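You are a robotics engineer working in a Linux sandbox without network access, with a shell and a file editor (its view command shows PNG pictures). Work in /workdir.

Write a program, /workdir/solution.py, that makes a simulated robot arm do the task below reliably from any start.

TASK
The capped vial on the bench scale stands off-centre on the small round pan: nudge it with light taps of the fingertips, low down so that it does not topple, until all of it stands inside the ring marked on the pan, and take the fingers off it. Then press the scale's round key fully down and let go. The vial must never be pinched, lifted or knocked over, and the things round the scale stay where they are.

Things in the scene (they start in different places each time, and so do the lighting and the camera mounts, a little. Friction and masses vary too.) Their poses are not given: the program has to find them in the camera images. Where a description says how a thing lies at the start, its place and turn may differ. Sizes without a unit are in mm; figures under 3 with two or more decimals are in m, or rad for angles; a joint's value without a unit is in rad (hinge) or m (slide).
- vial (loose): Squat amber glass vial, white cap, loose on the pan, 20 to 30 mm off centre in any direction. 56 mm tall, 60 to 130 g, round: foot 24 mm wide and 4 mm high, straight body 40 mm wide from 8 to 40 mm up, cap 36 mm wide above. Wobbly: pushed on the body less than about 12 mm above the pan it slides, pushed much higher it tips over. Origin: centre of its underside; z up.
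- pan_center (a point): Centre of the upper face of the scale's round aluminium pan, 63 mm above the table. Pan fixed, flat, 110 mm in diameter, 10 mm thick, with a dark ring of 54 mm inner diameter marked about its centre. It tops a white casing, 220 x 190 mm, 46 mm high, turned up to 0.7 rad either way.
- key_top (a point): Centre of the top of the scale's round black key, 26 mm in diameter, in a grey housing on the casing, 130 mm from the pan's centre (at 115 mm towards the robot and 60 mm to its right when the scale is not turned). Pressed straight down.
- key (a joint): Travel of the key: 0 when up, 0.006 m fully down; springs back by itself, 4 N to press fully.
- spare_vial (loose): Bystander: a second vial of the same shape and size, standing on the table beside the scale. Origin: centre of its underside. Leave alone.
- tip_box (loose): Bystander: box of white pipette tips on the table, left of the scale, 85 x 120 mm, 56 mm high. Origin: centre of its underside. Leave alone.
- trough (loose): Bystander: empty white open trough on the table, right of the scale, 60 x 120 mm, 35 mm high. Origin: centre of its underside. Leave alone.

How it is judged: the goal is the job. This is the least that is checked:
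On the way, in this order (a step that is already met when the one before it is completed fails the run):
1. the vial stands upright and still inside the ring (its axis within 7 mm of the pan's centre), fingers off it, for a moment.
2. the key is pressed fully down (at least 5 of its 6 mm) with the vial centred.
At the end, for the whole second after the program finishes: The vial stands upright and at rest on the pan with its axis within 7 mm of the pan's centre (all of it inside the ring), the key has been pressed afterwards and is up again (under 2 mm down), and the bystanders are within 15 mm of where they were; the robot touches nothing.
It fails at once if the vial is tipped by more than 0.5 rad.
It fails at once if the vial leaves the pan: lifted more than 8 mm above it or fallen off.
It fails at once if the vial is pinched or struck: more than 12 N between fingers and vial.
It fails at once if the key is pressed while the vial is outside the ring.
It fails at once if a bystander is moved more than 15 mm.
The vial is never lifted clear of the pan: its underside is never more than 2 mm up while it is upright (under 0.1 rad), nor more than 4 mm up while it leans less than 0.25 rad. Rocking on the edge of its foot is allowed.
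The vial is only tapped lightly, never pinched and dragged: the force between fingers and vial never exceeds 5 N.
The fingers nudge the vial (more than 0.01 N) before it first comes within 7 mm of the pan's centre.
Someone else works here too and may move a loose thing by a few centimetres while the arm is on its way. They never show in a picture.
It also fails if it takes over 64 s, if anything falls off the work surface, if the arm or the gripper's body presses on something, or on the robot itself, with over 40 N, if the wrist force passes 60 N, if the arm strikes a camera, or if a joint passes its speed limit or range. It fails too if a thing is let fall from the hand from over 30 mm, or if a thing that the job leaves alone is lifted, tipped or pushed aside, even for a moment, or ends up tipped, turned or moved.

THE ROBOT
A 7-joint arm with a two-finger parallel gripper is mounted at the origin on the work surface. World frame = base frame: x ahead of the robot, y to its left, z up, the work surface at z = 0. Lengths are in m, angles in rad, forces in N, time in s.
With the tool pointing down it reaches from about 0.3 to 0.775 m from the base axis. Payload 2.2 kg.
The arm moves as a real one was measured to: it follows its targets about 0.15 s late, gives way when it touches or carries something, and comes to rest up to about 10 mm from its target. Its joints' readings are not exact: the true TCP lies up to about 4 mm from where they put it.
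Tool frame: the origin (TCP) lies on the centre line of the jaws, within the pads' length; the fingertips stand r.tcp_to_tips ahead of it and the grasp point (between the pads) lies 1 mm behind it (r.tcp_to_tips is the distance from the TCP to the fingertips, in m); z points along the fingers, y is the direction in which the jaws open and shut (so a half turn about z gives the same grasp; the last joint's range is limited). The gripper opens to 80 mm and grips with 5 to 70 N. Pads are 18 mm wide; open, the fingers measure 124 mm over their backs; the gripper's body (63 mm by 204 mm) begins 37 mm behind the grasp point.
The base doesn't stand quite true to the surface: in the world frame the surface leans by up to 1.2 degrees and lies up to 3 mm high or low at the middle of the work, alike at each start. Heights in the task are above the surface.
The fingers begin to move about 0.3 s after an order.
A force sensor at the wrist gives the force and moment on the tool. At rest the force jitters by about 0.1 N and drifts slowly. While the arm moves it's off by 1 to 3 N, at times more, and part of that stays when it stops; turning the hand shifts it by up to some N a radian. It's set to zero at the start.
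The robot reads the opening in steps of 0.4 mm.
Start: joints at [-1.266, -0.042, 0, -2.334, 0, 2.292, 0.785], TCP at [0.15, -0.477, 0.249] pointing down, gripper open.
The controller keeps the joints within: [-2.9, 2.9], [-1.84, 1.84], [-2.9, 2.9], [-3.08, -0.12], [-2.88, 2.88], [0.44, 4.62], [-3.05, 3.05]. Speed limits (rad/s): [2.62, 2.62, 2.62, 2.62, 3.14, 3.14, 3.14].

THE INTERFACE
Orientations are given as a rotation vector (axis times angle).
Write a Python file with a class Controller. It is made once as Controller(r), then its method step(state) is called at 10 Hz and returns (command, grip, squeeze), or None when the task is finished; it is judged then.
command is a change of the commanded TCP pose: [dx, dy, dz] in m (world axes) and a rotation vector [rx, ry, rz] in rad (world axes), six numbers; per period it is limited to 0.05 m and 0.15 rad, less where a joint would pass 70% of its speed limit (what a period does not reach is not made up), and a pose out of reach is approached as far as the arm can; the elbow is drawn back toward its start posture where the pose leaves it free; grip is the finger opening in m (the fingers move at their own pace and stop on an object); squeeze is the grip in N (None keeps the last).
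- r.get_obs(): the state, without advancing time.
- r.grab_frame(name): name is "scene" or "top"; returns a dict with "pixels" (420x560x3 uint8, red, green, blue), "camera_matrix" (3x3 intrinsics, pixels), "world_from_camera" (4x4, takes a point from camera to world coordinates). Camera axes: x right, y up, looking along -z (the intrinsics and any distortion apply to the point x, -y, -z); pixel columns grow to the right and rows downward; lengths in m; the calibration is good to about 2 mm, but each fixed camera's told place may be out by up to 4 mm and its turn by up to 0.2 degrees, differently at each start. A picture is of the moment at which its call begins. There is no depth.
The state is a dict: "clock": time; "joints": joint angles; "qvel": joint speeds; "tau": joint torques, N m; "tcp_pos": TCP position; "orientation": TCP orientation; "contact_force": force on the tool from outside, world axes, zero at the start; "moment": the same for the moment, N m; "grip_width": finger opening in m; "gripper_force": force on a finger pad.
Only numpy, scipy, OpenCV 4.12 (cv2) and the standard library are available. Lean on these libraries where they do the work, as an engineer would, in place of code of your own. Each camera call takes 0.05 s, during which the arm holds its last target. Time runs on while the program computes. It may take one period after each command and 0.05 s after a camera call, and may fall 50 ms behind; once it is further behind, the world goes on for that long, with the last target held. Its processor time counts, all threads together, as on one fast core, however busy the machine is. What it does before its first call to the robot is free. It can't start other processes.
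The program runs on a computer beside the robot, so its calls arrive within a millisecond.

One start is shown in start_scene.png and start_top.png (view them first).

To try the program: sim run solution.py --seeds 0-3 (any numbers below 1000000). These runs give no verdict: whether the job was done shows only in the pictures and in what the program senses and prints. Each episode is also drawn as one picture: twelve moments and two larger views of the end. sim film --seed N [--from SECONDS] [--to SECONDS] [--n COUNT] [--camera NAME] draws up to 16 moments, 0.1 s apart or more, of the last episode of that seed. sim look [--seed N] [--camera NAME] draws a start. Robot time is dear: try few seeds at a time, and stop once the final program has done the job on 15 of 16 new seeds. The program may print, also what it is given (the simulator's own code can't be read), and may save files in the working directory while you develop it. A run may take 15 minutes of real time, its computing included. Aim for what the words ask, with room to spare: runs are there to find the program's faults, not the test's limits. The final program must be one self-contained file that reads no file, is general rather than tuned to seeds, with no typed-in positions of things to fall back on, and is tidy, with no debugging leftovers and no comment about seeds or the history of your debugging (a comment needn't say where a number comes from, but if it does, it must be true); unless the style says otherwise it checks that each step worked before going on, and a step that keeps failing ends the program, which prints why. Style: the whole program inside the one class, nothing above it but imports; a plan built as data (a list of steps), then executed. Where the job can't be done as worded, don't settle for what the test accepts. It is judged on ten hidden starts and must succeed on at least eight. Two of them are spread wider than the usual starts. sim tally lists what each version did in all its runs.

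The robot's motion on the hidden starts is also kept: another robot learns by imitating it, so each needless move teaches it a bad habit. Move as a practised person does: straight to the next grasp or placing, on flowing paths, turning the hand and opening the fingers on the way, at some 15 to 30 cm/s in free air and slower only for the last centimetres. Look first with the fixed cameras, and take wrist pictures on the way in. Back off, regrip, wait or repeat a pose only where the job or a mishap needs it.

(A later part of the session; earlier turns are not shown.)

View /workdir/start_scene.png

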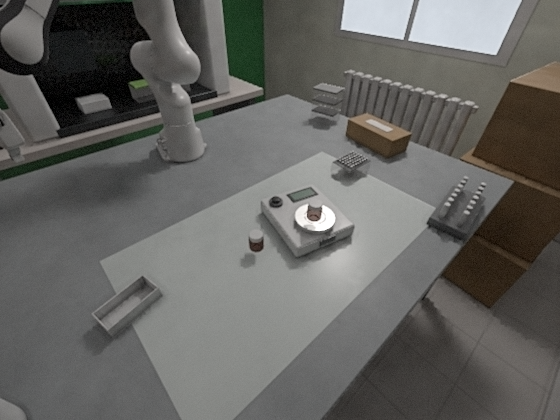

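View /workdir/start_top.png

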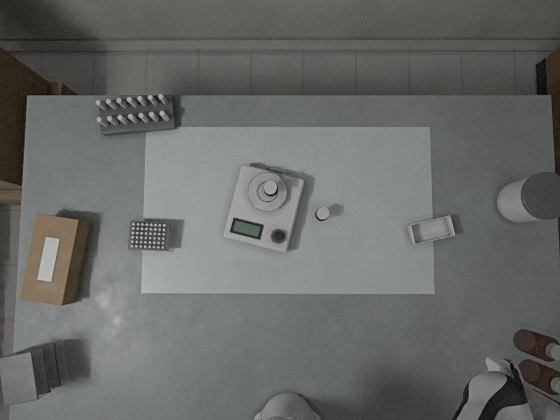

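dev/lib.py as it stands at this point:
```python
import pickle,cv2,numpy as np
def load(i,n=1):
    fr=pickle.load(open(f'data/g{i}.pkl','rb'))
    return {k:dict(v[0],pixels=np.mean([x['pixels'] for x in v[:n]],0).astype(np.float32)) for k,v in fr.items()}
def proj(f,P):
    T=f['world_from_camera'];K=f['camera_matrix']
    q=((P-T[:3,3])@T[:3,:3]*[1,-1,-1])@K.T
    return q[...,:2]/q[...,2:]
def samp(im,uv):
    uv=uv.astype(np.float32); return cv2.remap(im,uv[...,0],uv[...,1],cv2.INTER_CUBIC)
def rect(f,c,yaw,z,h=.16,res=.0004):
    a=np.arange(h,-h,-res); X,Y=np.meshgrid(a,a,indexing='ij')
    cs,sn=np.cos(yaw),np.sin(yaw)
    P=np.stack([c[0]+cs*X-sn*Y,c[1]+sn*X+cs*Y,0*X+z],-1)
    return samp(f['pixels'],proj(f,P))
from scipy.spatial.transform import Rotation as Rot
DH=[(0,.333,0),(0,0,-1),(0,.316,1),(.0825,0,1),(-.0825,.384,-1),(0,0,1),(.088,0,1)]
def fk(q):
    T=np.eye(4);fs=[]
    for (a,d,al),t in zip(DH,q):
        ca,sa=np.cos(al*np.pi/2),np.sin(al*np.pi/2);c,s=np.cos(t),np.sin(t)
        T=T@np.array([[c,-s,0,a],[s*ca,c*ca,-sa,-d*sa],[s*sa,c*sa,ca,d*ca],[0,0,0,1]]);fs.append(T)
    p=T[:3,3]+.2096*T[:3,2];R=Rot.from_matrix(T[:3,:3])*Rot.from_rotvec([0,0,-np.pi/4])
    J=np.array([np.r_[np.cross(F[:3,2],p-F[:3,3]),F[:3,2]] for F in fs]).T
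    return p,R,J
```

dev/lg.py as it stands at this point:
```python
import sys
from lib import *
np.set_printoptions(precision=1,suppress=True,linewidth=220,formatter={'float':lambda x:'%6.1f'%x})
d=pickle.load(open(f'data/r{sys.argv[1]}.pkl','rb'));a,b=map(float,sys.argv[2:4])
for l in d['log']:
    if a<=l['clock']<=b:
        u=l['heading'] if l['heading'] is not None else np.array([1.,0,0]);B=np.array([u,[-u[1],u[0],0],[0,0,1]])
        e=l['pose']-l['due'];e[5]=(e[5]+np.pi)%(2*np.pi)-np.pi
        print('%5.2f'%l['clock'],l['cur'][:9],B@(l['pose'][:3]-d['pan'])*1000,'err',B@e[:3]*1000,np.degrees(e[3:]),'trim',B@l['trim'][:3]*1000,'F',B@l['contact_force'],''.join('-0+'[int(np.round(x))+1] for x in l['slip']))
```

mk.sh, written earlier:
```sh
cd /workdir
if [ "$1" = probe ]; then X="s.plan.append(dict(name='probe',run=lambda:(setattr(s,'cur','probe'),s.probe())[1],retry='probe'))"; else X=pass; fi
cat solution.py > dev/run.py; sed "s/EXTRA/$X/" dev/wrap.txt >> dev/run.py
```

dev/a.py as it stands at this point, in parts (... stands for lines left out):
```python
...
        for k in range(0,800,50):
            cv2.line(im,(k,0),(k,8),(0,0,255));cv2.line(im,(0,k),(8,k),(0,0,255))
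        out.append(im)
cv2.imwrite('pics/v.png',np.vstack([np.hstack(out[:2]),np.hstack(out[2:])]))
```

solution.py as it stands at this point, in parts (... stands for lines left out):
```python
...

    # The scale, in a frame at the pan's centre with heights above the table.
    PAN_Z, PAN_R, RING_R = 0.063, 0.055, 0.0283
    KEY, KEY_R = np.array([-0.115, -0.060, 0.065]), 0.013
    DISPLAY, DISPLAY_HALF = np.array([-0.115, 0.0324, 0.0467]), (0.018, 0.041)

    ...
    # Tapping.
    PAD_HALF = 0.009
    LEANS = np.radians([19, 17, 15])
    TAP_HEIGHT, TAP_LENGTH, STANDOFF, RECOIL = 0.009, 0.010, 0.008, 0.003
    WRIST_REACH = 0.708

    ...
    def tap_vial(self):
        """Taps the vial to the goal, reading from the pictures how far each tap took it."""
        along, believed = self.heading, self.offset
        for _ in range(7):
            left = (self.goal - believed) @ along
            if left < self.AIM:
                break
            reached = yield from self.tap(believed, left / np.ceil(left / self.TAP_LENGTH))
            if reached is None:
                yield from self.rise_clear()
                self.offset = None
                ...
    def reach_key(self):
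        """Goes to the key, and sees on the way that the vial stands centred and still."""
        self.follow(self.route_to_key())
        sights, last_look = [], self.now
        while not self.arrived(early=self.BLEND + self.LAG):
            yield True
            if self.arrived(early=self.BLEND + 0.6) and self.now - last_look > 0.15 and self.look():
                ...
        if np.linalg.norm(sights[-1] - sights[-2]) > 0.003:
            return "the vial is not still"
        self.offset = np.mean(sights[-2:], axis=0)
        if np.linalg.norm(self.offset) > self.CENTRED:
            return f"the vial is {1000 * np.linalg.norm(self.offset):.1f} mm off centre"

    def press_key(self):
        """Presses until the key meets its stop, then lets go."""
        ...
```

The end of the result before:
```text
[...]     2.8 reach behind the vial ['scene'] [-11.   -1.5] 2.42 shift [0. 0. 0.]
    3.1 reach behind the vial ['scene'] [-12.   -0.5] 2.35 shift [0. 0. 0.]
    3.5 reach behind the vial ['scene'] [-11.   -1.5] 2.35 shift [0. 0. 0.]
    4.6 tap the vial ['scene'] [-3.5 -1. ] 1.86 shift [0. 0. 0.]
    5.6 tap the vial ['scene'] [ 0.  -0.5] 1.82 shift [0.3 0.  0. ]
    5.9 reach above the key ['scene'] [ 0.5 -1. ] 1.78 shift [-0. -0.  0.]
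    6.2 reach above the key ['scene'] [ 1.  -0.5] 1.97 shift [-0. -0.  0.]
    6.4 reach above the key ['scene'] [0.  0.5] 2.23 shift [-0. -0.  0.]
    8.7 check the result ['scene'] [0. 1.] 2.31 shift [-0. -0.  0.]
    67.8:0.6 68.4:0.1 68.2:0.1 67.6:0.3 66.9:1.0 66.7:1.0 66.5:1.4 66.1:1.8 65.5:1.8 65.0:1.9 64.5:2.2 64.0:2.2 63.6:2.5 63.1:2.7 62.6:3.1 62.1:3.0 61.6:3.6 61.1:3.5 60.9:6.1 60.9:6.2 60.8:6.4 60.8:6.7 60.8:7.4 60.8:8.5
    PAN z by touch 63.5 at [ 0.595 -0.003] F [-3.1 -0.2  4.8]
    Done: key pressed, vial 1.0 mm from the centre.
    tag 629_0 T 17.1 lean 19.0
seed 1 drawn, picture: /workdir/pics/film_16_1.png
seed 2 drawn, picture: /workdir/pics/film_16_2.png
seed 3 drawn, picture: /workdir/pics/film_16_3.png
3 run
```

```bash
cd /workdir; cat > dev/ed.py <<'E'
s=open('/workdir/solution.py').read()
def rep(a,b):
    global s
    assert s.count(a)==1,a
    s=s.replace(a,b)
def block(a,b,new):
    global s
    i=s.index(a);j=s.index(b,i);s=s[:i]+new+s[j:]
def save(): open('/workdir/solution.py','w').write(s)
E
cd dev; python3 - <<'E'
from ed import *
rep("RECOIL = 0.009,","RECOIL = 0.010,")
rep("-0.060, 0.065]","-0.060, 0.066]")
rep('''        for _ in range(7):
            left = (self.goal - believed) @ along
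            if left < self.AIM:
                break
            reached = yield from self.tap(believed, left / np.ceil(left / self.TAP_LENGTH))
''','''        for count in range(7):
            left = (self.goal - believed) @ along
            if left < self.AIM:
                break
            stroke = left / np.ceil(left / self.TAP_LENGTH)
            if count == 0:      # until a tap has been seen, the vial may be nearer than thought
                stroke = min(stroke, left / 2)
            reached = yield from self.tap(believed, stroke)
''')
rep('''        sights, last_look = [], self.now
''','''        sights, last_look, expected = [], self.now, self.offset
''')
rep('''        if np.linalg.norm(self.offset) > self.CENTRED:
            return''','''        if np.linalg.norm(self.offset) > self.CENTRED:
            self.shift += np.clip((expected - self.offset) @ self.heading, -0.008, 0.008) * self.heading
            return''')
save()
E
cd ..; sed -i 's/SLOWKEY=True/SLOWKEY=False/' dev/wrap.txt; sh dev/mk.sh; sim run dev/run.py --seeds 4-9 | grep -v "reach behind the vial \["
```

```text
seed 4: ran (11.06 s, 0.21 s of it while the program computed)
  peaks (forces smoothed over 0.04 s; joint_speed as a share of its limit): {'wrist_N': 18.04, 'joint_speed': 0.58}
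  printed:
    0.1 find the scale ['top', 'scene'] [ 6.5 -8. ] 2.04 shift [0. 0. 0.]
    6.9 reach above the key ['scene'] [-2.5  2.5] 2.22 shift [0. 0. 0.]
    7.2 reach above the key ['scene'] [-2.5  3. ] 2.32 shift [0. 0. 0.]
    7.4 reach above the key ['scene'] [-2.5  2.5] 2.09 shift [0. 0. 0.]
    9.8 check the result ['scene'] [-2.  3.] 1.9 shift [0. 0. 0.]
    Done: key pressed, vial 3.6 mm from the centre.
    tag 652_-55 T 9.8 lean 19.0
seed 5: ran (11.17 s, 0.27 s of it while the program computed)
  peaks (forces smoothed over 0.04 s; joint_speed as a share of its limit): {'wrist_N': 15.64, 'joint_speed': 0.29}
  printed:
    0.1 find the scale ['top', 'scene'] [-22.5  -6.5] 2.73 shift [0. 0. 0.]
    4.6 tap the vial ['scene'] [-14.   -5.5] 2.71 shift [0. 0. 0.]
    5.6 tap the vial ['scene'] [-8.  -3.5] 2.74 shift [1.6 0.4 0. ]
    6.8 tap the vial ['scene'] [ 0.  -2.5] 2.74 shift [2.1 0.6 0. ]
    7.1 reach above the key ['scene'] [ 1. -2.] 2.73 shift [2.5 0.7 0. ]
    7.4 reach above the key ['scene'] [ 1.5 -1.5] 2.71 shift [2.5 0.7 0. ]
    7.6 reach above the key ['scene'] [ 1. -1.] 3.21 shift [2.5 0.7 0. ]
    9.9 check the result ['scene'] [ 1. -1.] 3.24 shift [2.5 0.7 0. ]
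    Done: key pressed, vial 1.4 mm from the centre.
    tag 666_-57 T 9.9 lean 19.0
seed 6: ran (12.02 s, 0.17 s of it while the program computed)
  peaks (forces smoothed over 0.04 s; joint_speed as a share of its limit): {'wrist_N': 18.34, 'joint_speed': 0.35}
  printed:
    0.1 find the scale ['top', 'scene'] [  2.5 -25.5] 2.45 shift [0. 0. 0.]
    8.1 reach above the key ['scene'] [0. 2.] 2.66 shift [0. 0. 0.]
    8.4 reach above the key ['scene'] [0. 2.] 2.66 shift [0. 0. 0.]
    10.7 check the result ['scene'] [0. 2.] 2.63 shift [0. 0. 0.]
    Done: key pressed, vial 2.0 mm from the centre.
    tag 687_-117 T 10.7 lean 19.0
seed 7: ran (11.86 s, 0.16 s of it while the program computed)
  peaks (forces smoothed over 0.04 s; joint_speed as a share of its limit): {'wrist_N': 16.08, 'joint_speed': 0.59}
  printed:
    0.1 find the scale ['top', 'scene'] [ 2.5 12.5] 2.23 shift [0. 0. 0.]
    5.5 tap the vial ['scene'] None 1.25 shift [0. 0. 0.]
    6.6 tap the vial ['scene'] [ 1.5 -2.5] 1.44 shift [0. 0. 0.]
    7.9 reach above the key ['scene'] [ 0.  -0.5] 2.04 shift [0.3 1.5 0. ]
    8.1 reach above the key ['scene'] [ 0.5 -0.5] 2.05 shift [0.3 1.5 0. ]
    10.6 check the result ['scene'] [ 0.5 -1. ] 2.11 shift [0.3 1.5 0. ]
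    Done: key pressed, vial 1.1 mm from the centre.
    tag 704_110 T 10.6 lean 19.0
seed 8: ran (10.22 s, 0.22 s of it while the program computed)
  peaks (forces smoothed over 0.04 s; joint_speed as a share of its limit): {'wrist_N': 17.19, 'joint_speed': 0.4}
  printed:
    0.1 find the scale ['top', 'scene'] [ -5. -12.] 1.98 shift [0. 0. 0.]
    6.5 reach above the key ['scene'] [ 1. -1.] 1.8 shift [0. 0. 0.]
    6.6 reach above the key ['scene'] [ 1.5 -1.5] 1.72 shift [0. 0. 0.]
    8.9 check the result ['scene'] [ 0.5 -0.5] 1.77 shift [0. 0. 0.]
    Done: key pressed, vial 0.7 mm from the centre.
    tag 564_124 T 8.9 lean 19.0
seed 9: ran (10.37 s, 0.17 s of it while the program computed)
  peaks (forces smoothed over 0.04 s; joint_speed as a share of its limit): {'wrist_N': 20.01, 'joint_speed': 0.57}
  printed:
    0.1 find the scale ['top', 'scene'] [-10.   3.] 2.7 shift [0. 0. 0.]
    4.8 tap the vial ['scene'] [-6.5  1. ] 2.79 shift [0. 0. 0.]
    5.9 tap the vial ['scene'] [-0.5 -1.5] 2.92 shift [ 2.6 -0.8  0. ]
    6.3 reach above the key ['scene'] [-0.5 -1.5] 2.97 shift [ 2.2 -0.7  0. ]
    6.6 reach above the key ['scene'] [-0.5 -0.5] 3.3 shift [ 2.2 -0.7  0. ]
    6.8 reach above the key ['scene'] [-1.  -0.5] 3.42 shift [ 2.2 -0.7  0. ]
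    9.1 check the result ['scene'] [-1.5  0.5] 3.37 shift [ 2.2 -0.7  0. ]
    Done: key pressed, vial 1.6 mm from the centre.
    tag 636_59 T 9.1 lean 19.0
seed 4 drawn, picture: /workdir/pics/film_22_4.png
seed 5 drawn, picture: /workdir/pics/film_22_5.png
seed 6 drawn, picture: /workdir/pics/film_22_6.png
seed 7 drawn, picture: /workdir/pics/film_22_7.png
seed 8 drawn, picture: /workdir/pics/film_22_8.png
seed 9 drawn, picture: /workdir/pics/film_22_9.png
6 run
```

View /workdir/pics/film_22_6.png

```bash
cd /workdir; cat > dev/fr.py <<'E'
import sys;sys.path.insert(0,'/workdir')
from lib import *
from solution import Controller
rows=[]
for tag in sys.argv[1:]:
    d=pickle.load(open(f'data/r{tag}.pkl','rb'));fs=[x for x in d['fr'] if x[0]=='scene'][-9:];row=[]
    for n,f,st in fs:
        c=Controller.__new__(Controller);c.r=type('R',(),{'tcp_to_tips':.008});c.state=st;c.pan_seen=d['seen'];c.eyes=d['eyes']
        c.offset=[l['offset'] for l in d['log'] if l['clock']<=st['clock']+.01][-1]
        o=c.locate_vial({n:f});u0=proj(f,d['seen'][n]).astype(int)-[22,34]
        cr=cv2.resize(f['pixels'][u0[1]:u0[1]+50,u0[0]:u0[0]+44,::-1],None,fx=5,fy=5,interpolation=cv2.INTER_CUBIC)
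        for k in c.vial_contours(n,c.offset if o is None else o):
            for u in proj(f,k[1]): cv2.circle(cr,tuple(((u-u0+.5)*5).astype(int).tolist()),0,(0,255,0),-1)
        cv2.putText(cr,'%.1f %s'%(st['clock'],None if o is None else np.round(o[:2]*1000,1)),(2,244),0,.45,(0,255,255));row.append(cr)
    rows.append(np.hstack(row+[0*cr]*(9-len(row))))
cv2.imwrite('pics/v.png',np.vstack(rows))
E
python3 dev/fr.py 543_12 676_3 629_0 666_-57 704_110 564_124 636_59; python3 dev/lg.py 687_-117 2.4 11; python3 dev/lg.py 666_-57 2.8 8
```

View /workdir/pics/v.png

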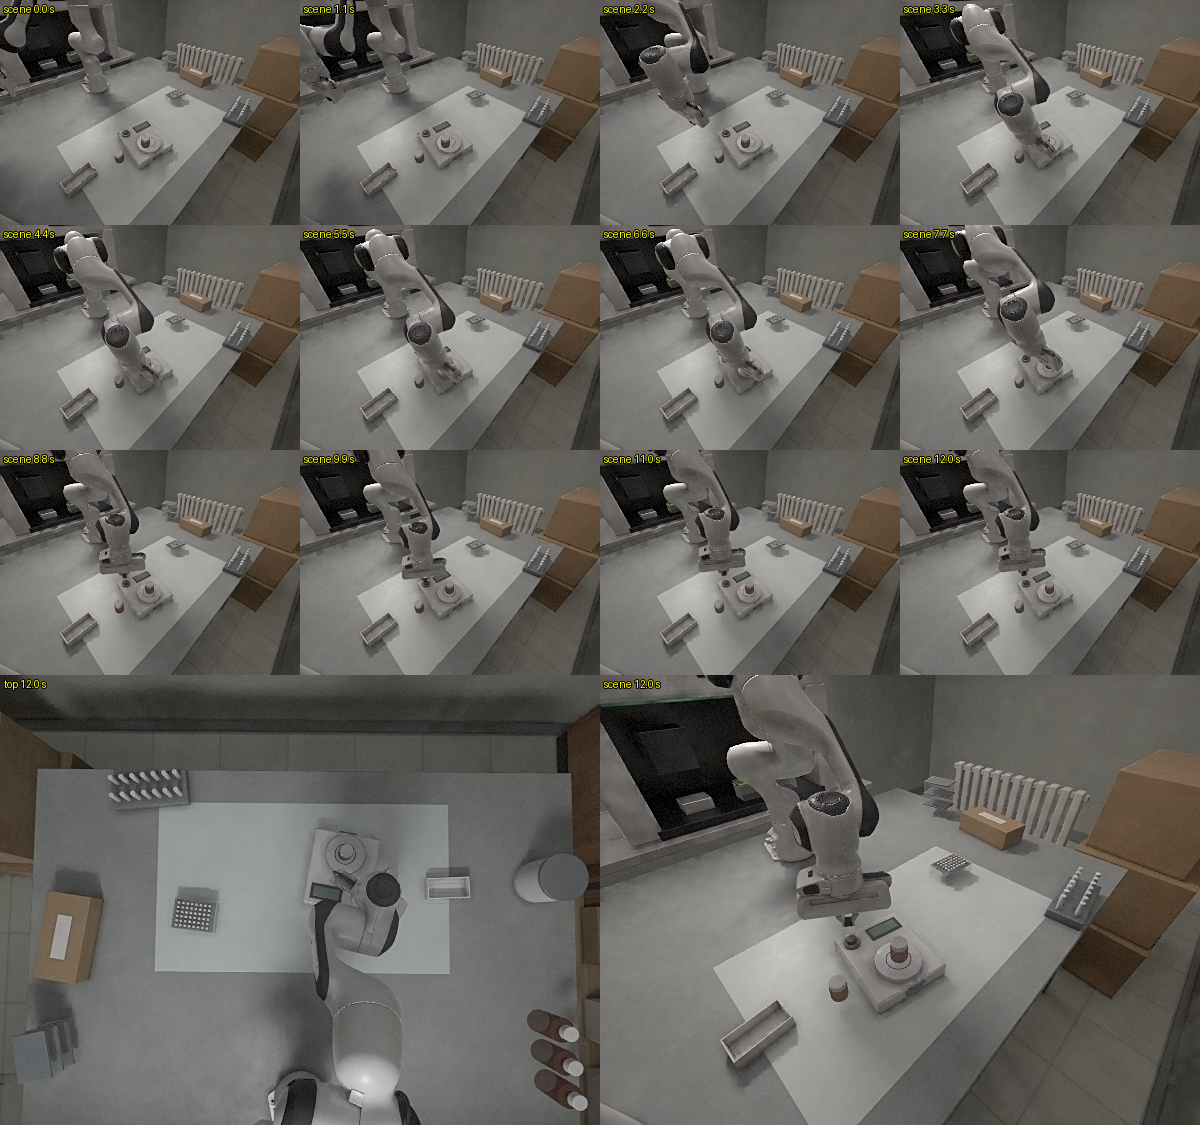

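```text
 2.42 reach beh [-121.5  128.4  107.7] err [   3.1    6.9    2.3] [  -0.8   -0.6    0.9] trim [  -0.6   -0.3   -0.3] F [   1.0   -1.2   -0.8] ++++--+
 2.52 reach beh [-113.5  106.9  104.7] err [   1.2   10.2    3.2] [  -0.8   -0.7    0.8] trim [  -0.6   -0.4   -0.3] F [  -2.6   -1.0    0.9] ++++--+
 2.62 reach beh [-101.8   79.7  102.0] err [   3.0    7.8    4.5] [  -0.7   -0.9    0.8] trim [  -0.7   -0.6   -0.3] F [   0.0   -0.5    2.5] ++++--+
 2.77 reach beh [ -84.2   43.3   95.0] err [   5.8    8.6    3.5] [  -0.5   -0.8    0.9] trim [  -0.7   -0.7   -0.4] F [   1.4   -1.1   -0.6] ++++--+
 2.87 reach beh [ -77.9   25.1   89.5] err [   3.3   11.8    3.1] [  -0.6   -0.7    0.7] trim [  -0.9   -0.9   -0.5] F [  -0.4    0.8    0.6] +++++-+
 2.97 reach beh [ -72.5    9.8   80.4] err [   3.2    7.8    2.9] [  -0.7   -0.5    0.5] trim [  -1.1   -1.5   -0.7] F [   0.2   -0.3    0.4] 0+++++-
 3.12 reach beh [ -72.4    2.7   57.1] err [  -0.1    2.7   -1.9] [  -1.1   -0.3   -0.1] trim [  -1.2   -1.7   -0.7] F [   0.6   -0.6    0.3] -+++++-
 3.22 reach beh [ -73.1    2.8   43.3] err [  -2.8    2.8   -2.8] [  -1.2   -0.0   -0.5] trim [  -1.2   -1.8   -0.6] F [  -0.2   -1.1    1.9] -+++++-
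 3.32 reach beh [ -71.0    3.5   29.8] err [  -2.5    3.5   -3.5] [  -1.1    0.2   -0.7] trim [  -1.0   -2.0   -0.5] F [   0.2   -0.2    0.5] -+++++-
 3.47 tap the v [ -68.5    3.5   14.7] err [  -2.5    3.5   -3.7] [  -0.9    0.4   -0.8] trim [  -0.8   -2.4   -0.1] F [  -0.0   -0.2   -0.1] -+++++-
 3.57 tap the v [ -67.9    2.8   10.6] err [  -3.1    2.8   -3.1] [  -0.6    0.4   -0.8] trim [  -0.5   -2.8    0.4] F [  -0.7    0.2   -0.2] -++0++-
 3.67 tap the v [ -66.6    2.7    8.6] err [  -3.0    2.7   -2.3] [  -0.3    0.4   -0.7] trim [  -0.0   -3.2    0.8] F [  -0.3    0.3   -0.2] 0++-++-
 3.77 tap the v [ -64.4    2.1    7.8] err [  -2.1    2.1   -0.7] [  -0.1    0.4   -0.6] trim [   0.4   -3.7    1.2] F [  -0.6    0.4    0.7] 00+-++-
 3.87 tap the v [ -61.0    0.9    7.8] err [  -0.8    1.0    0.5] [   0.1    0.4   -0.4] trim [   0.8   -4.0    1.3] F [  -0.2   -0.1   -0.5] +-+-++0
 3.97 tap the v [ -56.7   -0.9    7.9] err [   0.6   -0.7    0.8] [   0.2    0.4   -0.2] trim [   0.9   -4.1    1.2] F [   0.7   -0.4    0.4] +-+-+++
 4.07 tap the v [ -52.7   -2.8    7.6] err [   1.7   -2.5    0.5] [   0.2    0.3    0.0] trim [   0.8   -4.0    1.1] F [  -0.3    0.3    0.5] +-+-+++
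 4.17 tap the v [ -49.3   -3.8    6.8] err [   2.0   -3.5   -0.2] [   0.3    0.3    0.2] trim [   0.6   -3.6    1.0] F [   0.3   -0.2    0.3] +-+-+++
 4.27 tap the v [ -46.9   -4.0    6.2] err [   1.6   -3.7   -0.8] [   0.3    0.2    0.2] trim [   0.3   -3.0    1.1] F [  -0.1   -0.4    1.1] +-+-+++
 4.37 tap the v [ -45.8   -3.7    6.4] err [   0.7   -3.3   -0.7] [   0.2    0.1    0.2] trim [   0.0   -2.4    1.2] F [   0.3   -0.4    0.1] +-+-+++
 4.47 tap the v [ -45.4   -2.9    6.5] err [   0.6   -2.4   -0.6] [   0.0    0.1    0.2] trim [  -0.1   -1.8    1.3] F [  -0.2   -0.2    0.4] +-+-+++
 4.57 tap the v [ -45.6   -2.0    6.7] err [   0.4   -1.5   -0.4] [  -0.1    0.1    0.1] trim [  -0.2   -1.4    1.4] F [  -0.1   -0.2    0.5] +-0-+++
 4.67 tap the v [ -45.9   -1.2    7.0] err [   0.1   -0.8   -0.1] [  -0.2    0.1    0.1] trim [  -0.2   -1.2    1.5] F [  -0.4    0.1    0.7] +-0-+++
 4.77 tap the v [ -46.4   -0.6    7.2] err [  -0.1   -0.2    0.1] [  -0.3    0.1   -0.0] trim [  -0.2   -1.0    1.5] F [  -0.4   -0.3    0.5] 0-00+++
 4.87 tap the v [ -47.6   -0.2    7.2] err [  -0.2    0.3    0.2] [  -0.4    0.1   -0.1] trim [  -0.2   -1.0    1.5] F [   0.0   -0.4    0.5] 0-0-++0
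 4.97 tap the v [ -48.5    0.2    7.1] err [  -0.4    0.6   -0.0] [  -0.4    0.1   -0.2] trim [  -0.2   -1.0    1.5] F [  -0.1   -0.2    0.5] +-0-+++
 5.07 tap the v [ -47.7   -0.1    7.0] err [  -0.6    0.4   -0.1] [  -0.3    0.0   -0.3] trim [  -0.1   -1.2    1.5] F [  -0.5   -0.2    0.5] +-+-+++
 5.17 tap the v [ -44.7   -0.6    6.9] err [  -0.2   -0.2   -0.2] [  -0.2   -0.1   -0.3] trim [  -0.0   -1.2    1.5] F [  -0.3   -0.1    0.1] +-+-+++
 5.27 tap the v [ -41.1   -1.2    6.9] err [   0.4   -0.8   -0.2] [  -0.2   -0.1   -0.1] trim [  -0.0   -1.2    1.5] F [  -0.5    0.2   -0.3] +-+-+++
 5.37 tap the v [ -38.0   -1.4    6.9] err [   0.8   -1.0   -0.2] [  -0.2   -0.1    0.0] trim [  -0.1   -1.1    1.5] F [  -0.2   -0.6    0.1] +-+-+++
 5.47 tap the v [ -36.4   -1.2    6.9] err [   0.9   -0.8   -0.1] [  -0.2   -0.1    0.1] trim [  -0.2   -0.9    1.6] F [   0.2   -0.8    0.5] +-+-+++
 5.57 tap the v [ -36.3   -0.7    7.0] err [   0.7   -0.2   -0.1] [  -0.3   -0.0    0.1] trim [  -0.4   -0.8    1.6] F [  -0.3   -0.2    0.6] +-+-+++
 5.67 tap the v [ -36.7   -0.2    7.2] err [   0.2    0.3    0.2] [  -0.4   -0.0   -0.0] trim [  -0.5   -0.7    1.6] F [  -0.1   -0.1    0.7] +-+-+++
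 5.77 tap the v [ -37.2    0.1    7.4] err [  -0.3    0.6    0.3] [  -0.4   -0.0   -0.1] trim [  -0.5   -0.8    1.6] F [  -0.0    0.1    0.9] +-+0+++
 5.87 tap the v [ -37.9    0.4    7.3] err [  -0.5    0.8    0.2] [  -0.4   -0.0   -0.1] trim [  -0.5   -0.9    1.5] F [   0.2   -0.3    0.3] 00+++00
 5.97 tap the v [ -39.1    0.8    7.1] err [  -0.7    1.3   -0.0] [  -0.5   -0.0   -0.3] trim [  -0.4   -1.0    1.5] F [   0.2   -0.2    0.4] 00+++00
 6.07 tap the v [ -40.0    1.0    7.0] err [  -1.0    1.5   -0.0] [  -0.5   -0.1   -0.3] trim [  -0.3   -1.2    1.5] F [  -0.4    0.2    0.6] +0+0+++
 6.17 tap the v [ -39.0    0.6    7.1] err [  -1.1    1.1    0.1] [  -0.4   -0.1   -0.4] trim [  -0.1   -1.5    1.5] F [  -0.3    0.0    0.3] +-+-+++
 6.27 tap the v [ -35.8   -0.4    7.2] err [  -0.5    0.1    0.1] [  -0.3   -0.1   -0.2] trim [   0.1   -1.6    1.5] F [  -0.4    0.1    1.4] +-+-+++
 6.37 tap the v [ -32.0   -1.2    7.0] err [   0.4   -0.8   -0.0] [  -0.2   -0.0   -0.0] trim [   0.2   -1.6    1.5] F [  -0.2   -0.1    0.6] +-+-+++
 6.47 tap the v [ -28.9   -1.7    7.0] err [   1.0   -1.2   -0.1] [  -0.2   -0.0    0.2] trim [   0.1   -1.5    1.5] F [  -0.2   -0.2    0.1] +-+-+++
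 6.57 tap the v [ -27.6   -1.5    7.0] err [   1.1   -1.1   -0.0] [  -0.3   -0.0    0.2] trim [  -0.1   -1.3    1.5] F [  -0.2    0.0    0.3] +-+-+++
 6.67 reach abo [ -27.8   -1.0    7.1] err [   0.7   -0.5    0.0] [  -0.3   -0.0    0.2] trim [  -0.2   -1.1    1.5] F [  -0.0   -0.2    0.3] +-+-+++
 6.77 reach abo [ -28.3   -0.4    7.2] err [   0.2    0.0    0.1] [  -0.3   -0.0    0.1] trim [  -0.4   -1.0    1.5] F [   0.1   -0.2   -0.0] +-+-+++
 6.87 reach abo [ -28.7   -0.1    7.3] err [  -0.2    0.3    0.2] [  -0.3   -0.0    0.0] trim [  -0.4   -1.0    1.5] F [   0.0   -0.3    0.0] 0-+0+0+
 6.97 reach abo [ -29.9    0.0    7.8] err [  -0.7    0.5    0.3] [  -0.4   -0.1   -0.1] trim [  -0.4   -1.1    1.4] F [   0.2   -0.3    0.9] --0++-0
 7.07 reach abo [ -33.3   -0.5   10.0] err [  -1.2   -0.1    0.2] [  -0.7   -0.3   -0.2] trim [  -0.3   -1.1    1.4] F [   0.9    0.3    0.6] --0++-0
 7.17 reach abo [ -38.0   -2.1   15.6] err [  -2.2   -1.6   -0.6] [  -1.0   -0.7   -0.2] trim [  -0.2   -1.1    1.4] F [  -0.7   -0.4   -0.0] --0++-+
 7.27 reach abo [ -41.1   -3.4   25.6] err [  -3.0   -2.9   -1.5] [  -1.1   -0.8   -0.2] trim [  -0.1   -1.0    1.4] F [   0.3   -0.1   -0.6] --+++-+
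 7.37 reach abo [ -42.5   -4.3   39.2] err [  -2.9   -3.8   -0.7] [  -1.1   -0.9    0.0] trim [   0.0   -0.9    1.5] F [  -0.0   -0.2    1.3] --+++-+
 7.47 reach abo [ -43.3   -4.4   53.8] err [  -2.3   -4.0    1.0] [  -1.1   -0.8    0.2] trim [   0.2   -0.7    1.5] F [  -1.3   -0.7    0.8] --+++-+
 7.57 reach abo [ -44.3   -3.8   67.6] err [  -2.0   -3.4    1.9] [  -1.1   -0.8    0.4] trim [   0.3   -0.5    1.5] F [  -1.4    0.4    0.5] --+----
 7.67 reach abo [ -45.1   -2.7   79.1] err [  -1.7   -3.6    1.8] [  -1.0   -0.7    0.3] trim [   0.4   -0.4    1.4] F [   0.0   -1.2    1.2] --+--+-
 7.77 reach abo [ -43.4    1.9   84.9] err [  -0.5   -5.9    1.4] [  -0.2   -0.4   -0.3] trim [   0.4   -0.3    1.3] F [  -0.5   -1.0    2.2] --+--+-
 7.87 reach abo [ -41.2   11.7   84.1] err [  -0.2   -9.1    0.3] [   0.7    0.2   -1.5] trim [   0.4   -0.2    1.3] F [  -0.6   -0.3    2.2] --+--+-
 7.97 reach abo [ -39.3   24.4   80.3] err [  -0.8  -11.3   -2.2] [   1.2    0.5   -2.3] trim [   0.4   -0.1    1.3] F [  -1.5   -0.1    0.4] --+--+-
 8.07 reach abo [ -37.1   38.9   77.1] err [  -1.0  -11.6   -3.9] [   1.4    0.8   -2.7] trim [   0.4    0.1    1.3] F [  -1.5    0.6   -1.5] --+--+-
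 8.22 reach abo [ -32.8   61.2   75.9] err [  -0.5  -11.6   -2.9] [   1.7    0.9   -3.8] trim [   0.5    0.3    1.4] F [   0.5    0.3   -0.1] --+--+-
 8.32 reach abo [ -30.7   75.4   75.1] err [  -0.8  -12.0   -2.0] [   1.8    0.9   -4.2] trim [   0.5    0.5    1.4] F [  -0.9    0.1    1.6] --+--+-
 8.47 press the [ -26.3   98.1   68.2] err [   1.4   -6.3   -0.5] [   1.4    0.9   -3.6] trim [   0.5    0.8    1.5] F [   1.1    1.7    0.3] --0--+-
 8.57 press the [ -25.0  109.3   60.5] err [   2.4   -2.4    2.1] [   1.1    0.7   -2.7] trim [   0.5    1.0    1.5] F [   1.8    0.7    1.4] -00--+-
 8.67 press the [ -25.1  120.1   47.4] err [   2.2    1.8    0.1] [   0.8    0.6   -1.9] trim [   0.4    1.1    1.4] F [  -0.3    0.6    0.5] 0+---+-
 8.77 press the [ -25.7  128.8   35.6] err [   1.6    5.0   -1.0] [   0.8    0.5   -1.5] trim [   0.3    1.0    1.4] F [   0.2    1.9    0.7] ++---+-
 8.87 press the [ -25.8  132.9   25.5] err [   1.5    6.4   -0.3] [   0.6    0.3   -0.9] trim [   0.2    0.7    1.5] F [  -0.3    1.4    0.7] ++---+0
 8.97 press the [ -25.3  133.3   16.5] err [   2.0    6.5    0.9] [   0.5    0.1   -0.4] trim [   0.0    0.1    1.5] F [   0.3    0.2   -0.0] ++-0-+0
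 9.07 press the [ -24.5  132.8    9.2] err [   2.8    6.0    0.2] [   0.3   -0.0   -0.2] trim [  -0.2   -0.7    1.4] F [   0.4    0.8   -0.2] ++-+-++
 9.17 press the [ -24.6  131.3    5.1] err [   2.7    4.5   -0.5] [   0.2   -0.1   -0.1] trim [  -0.2   -0.7    1.4] F [   0.1    1.0    0.4] ++-+-++
 9.27 press the [ -25.0  130.4    3.1] err [   2.2    3.6    0.5] [   0.0   -0.0   -0.0] trim [  -0.2   -0.7    1.4] F [   0.6    2.2    1.4] ++-+-++
 9.37 press the [ -25.0  130.4    1.8] err [   2.2    3.6    2.2] [  -0.1    0.0    0.1] trim [  -0.2   -0.7    1.4] F [   0.9    1.6    2.5] ++-+-++
 9.47 press the [ -25.1  130.4    0.2] err [   2.2    3.6    3.7] [  -0.2    0.0    0.1] trim [  -0.2   -0.7    1.4] F [   1.1    2.1    3.3] ++-+-++
 9.57 press the [ -25.1  130.3   -1.7] err [   2.2    3.5    4.8] [  -0.3   -0.0    0.2] trim [  -0.2   -0.7    1.4] F [   3.7    7.0   16.3] ++-+-++
 9.67 press the [ -25.1  130.3   -1.7] err [   2.2    3.5    7.7] [  -0.4    0.0    0.2] trim [  -0.2   -0.7    1.4] F [   3.3    7.4   15.1] ++-+-++
 9.77 press the [ -25.1  130.4   -1.8] err [   2.2    3.6   10.6] [  -0.5    0.0    0.3] trim [  -0.2   -0.7    1.4] F [   3.8    8.2   17.2] +0-+-0+
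 9.87 press the [ -25.1  130.3   -1.5] err [   2.1    3.5   11.7] [  -0.6    0.0    0.3] trim [  -0.2   -0.7    1.4] F [   3.5    7.1   11.4] 0-000-0
 9.97 press the [ -25.3  130.0   -0.9] err [   2.0    3.2    6.6] [  -0.6   -0.0    0.4] trim [  -0.2   -0.7    1.4] F [   2.4    4.2    2.8] --+-+--
10.07 press the [ -26.4  128.2    4.0] err [   0.8    1.3   -0.2] [  -0.6   -0.5    0.6] trim [  -0.2   -0.7    1.4] F [   1.1    2.7    1.1] --+-+--
10.17 press the [ -28.7  125.6   14.7] err [  -1.5   -1.2   -2.4] [  -0.6   -1.1    0.7] trim [  -0.2   -0.7    1.4] F [   0.3    0.4    0.3] --+-+--
10.27 press the [ -30.2  124.3   28.7] err [  -2.9   -2.5   -1.4] [  -0.7   -1.3    0.7] trim [  -0.2   -0.7    1.4] F [   0.7    0.7    0.6] --+-+--
10.37 press the [ -31.0  124.1   42.3] err [  -3.8   -2.8    1.0] [  -0.8   -1.3    0.7] trim [  -0.2   -0.7    1.4] F [   0.7    1.8   -0.1] --+-+--
10.47 press the [ -31.2  124.7   50.9] err [  -3.9   -2.1    3.8] [  -0.7   -1.2    0.8] trim [  -0.2   -0.7    1.4] F [   0.5    0.9    1.3] --+-+--
10.57 press the [ -30.6  125.9   52.5] err [  -3.3   -0.9    4.5] [  -0.6   -1.1    0.8] trim [  -0.2   -0.7    1.4] F [  -0.2    0.9    0.6] --+-+--
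10.67 check the [ -29.8  127.5   51.0] err [  -2.5    0.7    3.0] [  -0.5   -0.9    0.8] trim [  -0.2   -0.7    1.4] F [  -0.3    1.3   -0.3] --+-+--
 2.82 reach beh [-114.3  -12.8   95.2] err [  -9.2    2.2    4.0] [   0.1    0.4   -2.0] trim [   0.6   -0.4    0.1] F [   0.6   -2.0    2.1] ++++-+-
 2.97 reach beh [ -84.5    3.8   85.1] err [  -6.4    6.1    3.6] [   0.5    0.7   -1.8] trim [   0.9   -0.6   -0.1] F [   1.4   -0.8    0.9] ++++-+-
 3.07 reach beh [ -77.0    4.8   74.3] err [  -5.1    4.9    3.9] [   0.5    1.0   -1.1] trim [   1.2   -0.9   -0.2] F [  -0.7   -1.1    0.5] +++--+-
 3.17 reach beh [ -75.3    2.6   58.6] err [  -5.5    2.6    1.0] [   0.4    1.2   -0.5] trim [   1.4   -1.1   -0.4] F [  -1.1   -2.3    0.5] 0++--+-
 3.32 reach beh [ -73.6    0.7   36.5] err [  -6.6    0.7   -1.8] [   0.3    1.4    0.0] trim [   1.7   -1.1   -0.4] F [  -2.4   -2.0    0.9] 0++--+-
 3.42 reach beh [ -71.6    0.7   26.3] err [  -6.4    0.7    0.1] [   0.2    1.4    0.2] trim [   2.1   -1.2   -0.3] F [  -2.9   -1.1   -0.4] ++00-+-
 3.52 tap the v [ -70.0    1.2   16.6] err [  -6.4    1.2   -1.0] [   0.2    1.3    0.4] trim [   2.8   -1.2   -0.3] F [  -1.4   -0.4   -1.1] ++-+-+0
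 3.62 tap the v [ -67.0    0.8   10.4] err [  -4.5    0.8   -3.0] [   0.2    0.9    0.4] trim [   3.7   -1.4   -0.1] F [  -2.4   -0.5   -1.4] ++-+-++
 3.72 tap the v [ -63.1   -0.0    7.9] err [  -1.8   -0.0   -2.6] [   0.1    0.6    0.4] trim [   4.4   -1.5    0.3] F [  -0.8   -1.0   -0.9] ++-+-++
 3.82 tap the v [ -60.1   -0.3    7.1] err [  -0.0   -0.3   -1.1] [   0.0    0.5    0.6] trim [   4.6   -1.5    0.7] F [  -1.4   -1.2   -1.4] ++-+-0+
 3.92 tap the v [ -57.2   -0.6    7.3] err [   0.7   -0.5    0.1] [  -0.1    0.3    0.8] trim [   4.6   -1.5    0.9] F [  -1.5   -1.2   -1.1] ++-+--+
 4.02 tap the v [ -53.8   -1.3    8.3] err [   1.4   -1.2    1.3] [  -0.2    0.1    0.9] trim [   4.5   -1.4    0.9] F [  -0.6   -1.0   -0.6] ++-+--+
 4.12 tap the v [ -50.2   -1.9    9.3] err [   1.9   -1.8    2.2] [  -0.3   -0.2    1.0] trim [   4.3   -1.2    0.7] F [  -1.5   -0.6   -0.3] ++-+--+
 4.22 tap the v [ -47.4   -2.0    9.2] err [   1.8   -1.8    2.1] [  -0.3   -0.3    1.0] trim [   4.1   -0.9    0.4] F [  -1.3   -1.3    0.2] ++-+--+
 4.32 tap the v [ -44.8   -1.8    8.7] err [   1.4   -1.6    1.7] [  -0.3   -0.3    0.9] trim [   3.8   -0.7    0.0] F [  -2.0   -1.2   -0.1] ++-+--+
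 4.42 tap the v [ -42.9   -1.6    8.2] err [   1.4   -1.4    1.1] [  -0.3   -0.2    0.8] trim [   3.6   -0.4   -0.2] F [  -1.0   -0.8    0.1] ++-+--+
 4.52 tap the v [ -41.9   -1.5    7.6] err [   1.7   -1.3    0.6] [  -0.2   -0.1    0.6] trim [   3.4   -0.2   -0.4] F [  -1.6   -0.9    0.0] ++-+0-+
 4.67 tap the v [ -41.8   -1.5    7.2] err [   1.7   -1.2    0.1] [  -0.2   -0.0    0.3] trim [   3.1    0.0   -0.5] F [  -1.2   -0.7   -0.3] ++-+0-+
 4.77 tap the v [ -41.9   -1.4    7.0] err [   1.5   -1.1   -0.0] [  -0.1    0.0    0.1] trim [   2.8    0.2   -0.5] F [  -1.9   -1.1   -0.4] +0-00-+
 4.87 tap the v [ -42.0   -1.4    7.0] err [   1.8   -1.1   -0.1] [  -0.1    0.0   -0.1] trim [   2.5    0.4   -0.5] F [  -1.8   -0.9   -0.5] 00--0-+
 4.97 tap the v [ -42.1   -1.3    6.9] err [   2.3   -1.0   -0.2] [  -0.1    0.0   -0.2] trim [   2.2    0.6   -0.4] F [  -1.7   -0.7   -0.5] +0-00-+
 5.07 tap the v [ -42.2   -1.1    6.7] err [   2.2   -0.8   -0.4] [  -0.0    0.1   -0.3] trim [   1.9    0.8   -0.4] F [  -1.5   -0.9   -0.1] ++-+0-+
 5.17 tap the v [ -42.0   -0.6    6.5] err [   0.7   -0.3   -0.6] [  -0.0    0.2   -0.2] trim [   1.5    0.9   -0.4] F [  -1.4   -1.1   -0.3] ++-+--+
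 5.27 tap the v [ -40.7   -0.3    7.0] err [  -0.7   -0.0   -0.0] [  -0.1    0.3   -0.1] trim [   1.4    0.9   -0.3] F [  -1.7   -1.0   -0.6] ++-+--+
 5.37 tap the v [ -38.5    0.0    7.6] err [  -1.4    0.3    0.5] [  -0.2    0.4    0.2] trim [   1.5    1.0   -0.3] F [  -1.6   -1.0   -0.9] ++-+--+
 5.47 tap the v [ -36.3    0.2    7.8] err [  -1.2    0.5    0.7] [  -0.2    0.4    0.3] trim [   1.8    0.9   -0.4] F [  -1.3   -0.8   -1.0] ++-+--+
 5.57 tap the v [ -35.0    0.1    7.5] err [  -0.5    0.4    0.4] [  -0.2    0.4    0.3] trim [   2.0    0.8   -0.5] F [  -1.4   -1.6   -0.4] ++-+--+
 5.72 tap the v [ -34.3   -0.3    7.1] err [   0.0   -0.1    0.0] [  -0.2    0.4    0.1] trim [   2.0    0.8   -0.5] F [  -1.5   -0.8   -0.3] ++-+--+
 5.82 tap the v [ -34.4   -0.5    6.9] err [  -0.0   -0.2   -0.2] [  -0.2    0.4    0.0] trim [   2.0    0.8   -0.5] F [  -1.8   -1.4   -0.1] 0+00000
 5.92 tap the v [ -34.5   -0.6    6.9] err [   0.3   -0.3   -0.2] [  -0.2    0.4   -0.2] trim [   2.0    0.8   -0.5] F [  -1.4   -1.2   -0.2] -0+-000
 6.02 tap the v [ -35.4   -0.2    6.1] err [   0.8    0.1   -1.0] [  -0.1    0.5   -0.3] trim [   1.9    0.9   -0.5] F [  -1.3   -1.1   -0.7] --+-0+-
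 6.12 tap the v [ -36.9    0.7    4.6] err [   0.6    0.9   -2.4] [  -0.1    0.7   -0.4] trim [   1.8    0.8   -0.3] F [  -1.5   -0.6   -1.2] -0+00+-
 6.22 tap the v [ -37.1    0.8    4.5] err [   0.1    1.0   -2.6] [  -0.1    0.7   -0.4] trim [   1.7    0.7    0.1] F [  -1.2   -1.1   -0.4] 0+0+000
 6.32 tap the v [ -36.1    0.2    5.4] err [  -0.9    0.5   -1.6] [  -0.1    0.6   -0.4] trim [   1.7    0.5    0.5] F [  -2.2   -0.5   -1.2] ++0+--0
 6.42 tap the v [ -33.4   -0.7    7.7] err [  -1.2   -0.5    0.6] [  -0.1    0.3   -0.4] trim [   1.8    0.5    0.7] F [  -1.3   -1.0   -0.8] ++-+--+
 6.52 tap the v [ -30.5   -0.7    9.0] err [  -1.2   -0.4    2.0] [  -0.2    0.2   -0.2] trim [   2.0    0.5    0.6] F [  -1.2   -1.3   -0.8] ++-+--+
 6.62 tap the v [ -28.1   -0.2    9.1] err [  -1.0    0.0    2.0] [  -0.2    0.2   -0.1] trim [   2.2    0.6    0.3] F [  -1.2   -0.8   -0.8] ++-+--+
 6.72 reach abo [ -26.6   -0.0    8.5] err [  -0.2    0.3    1.4] [  -0.2    0.2   -0.0] trim [   2.4    0.6   -0.0] F [  -1.8   -1.3    0.1] ++-+--+
 6.87 reach abo [ -25.9   -0.3    7.6] err [   0.4   -0.1    0.5] [  -0.2    0.2   -0.1] trim [   2.3    0.5   -0.2] F [  -1.5   -0.7   -0.7] ++-+--+
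 6.97 reach abo [ -25.9   -0.6    7.3] err [   0.4   -0.3    0.3] [  -0.2    0.2   -0.1] trim [   2.3    0.6   -0.3] F [  -1.8   -0.9   -0.8] 0-0---0
 7.07 reach abo [ -26.0   -0.6    7.3] err [   1.0   -0.4   -0.3] [  -0.2    0.3   -0.2] trim [   2.2    0.6   -0.3] F [  -1.5   -1.0   -0.5] --+-0--
 7.22 reach abo [ -27.4   -0.6    8.5] err [   4.7   -0.8   -3.8] [  -0.2    0.3   -0.2] trim [   2.1    0.6   -0.2] F [  -1.4   -1.2   -1.0] --+-+--
 7.32 reach abo [ -29.1   -2.0   14.4] err [   7.2   -2.6   -6.5] [  -0.3   -0.0   -0.3] trim [   1.8    0.7   -0.0] F [  -1.2   -0.6   -0.7] --0-+-0
 7.47 reach abo [ -35.7   -2.8   31.3] err [   9.4   -4.3   -5.3] [  -0.3   -0.6   -0.5] trim [   1.6    0.8    0.2] F [   0.3   -2.9    1.0] +-----+
 7.57 press the [ -50.7    1.4   35.6] err [  11.4   -2.2   -4.3] [   0.8   -1.0   -0.2] trim [   1.4    0.8    0.2] F [  -0.9   -1.6    0.6] +-----+
 7.72 press the [ -86.0    7.1   34.6] err [  14.1   -1.3   -1.8] [   1.8   -2.4    0.0] trim [   1.3    0.9    0.3] F [  -0.7   -1.5    0.3] +-----+
 7.82 press the [-107.2   11.0   32.7] err [  13.0    0.1   -1.3] [   1.9   -2.4    0.1] trim [   0.8    0.9    0.4] F [  -2.5   -1.1   -1.1] +-----+
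 7.92 press the [-122.3   13.3   30.6] err [   6.0    1.4   -1.0] [   1.4   -1.3    0.1] trim [  -0.4    0.9    0.5] F [  -0.2   -1.5   -0.2] ++---++
```

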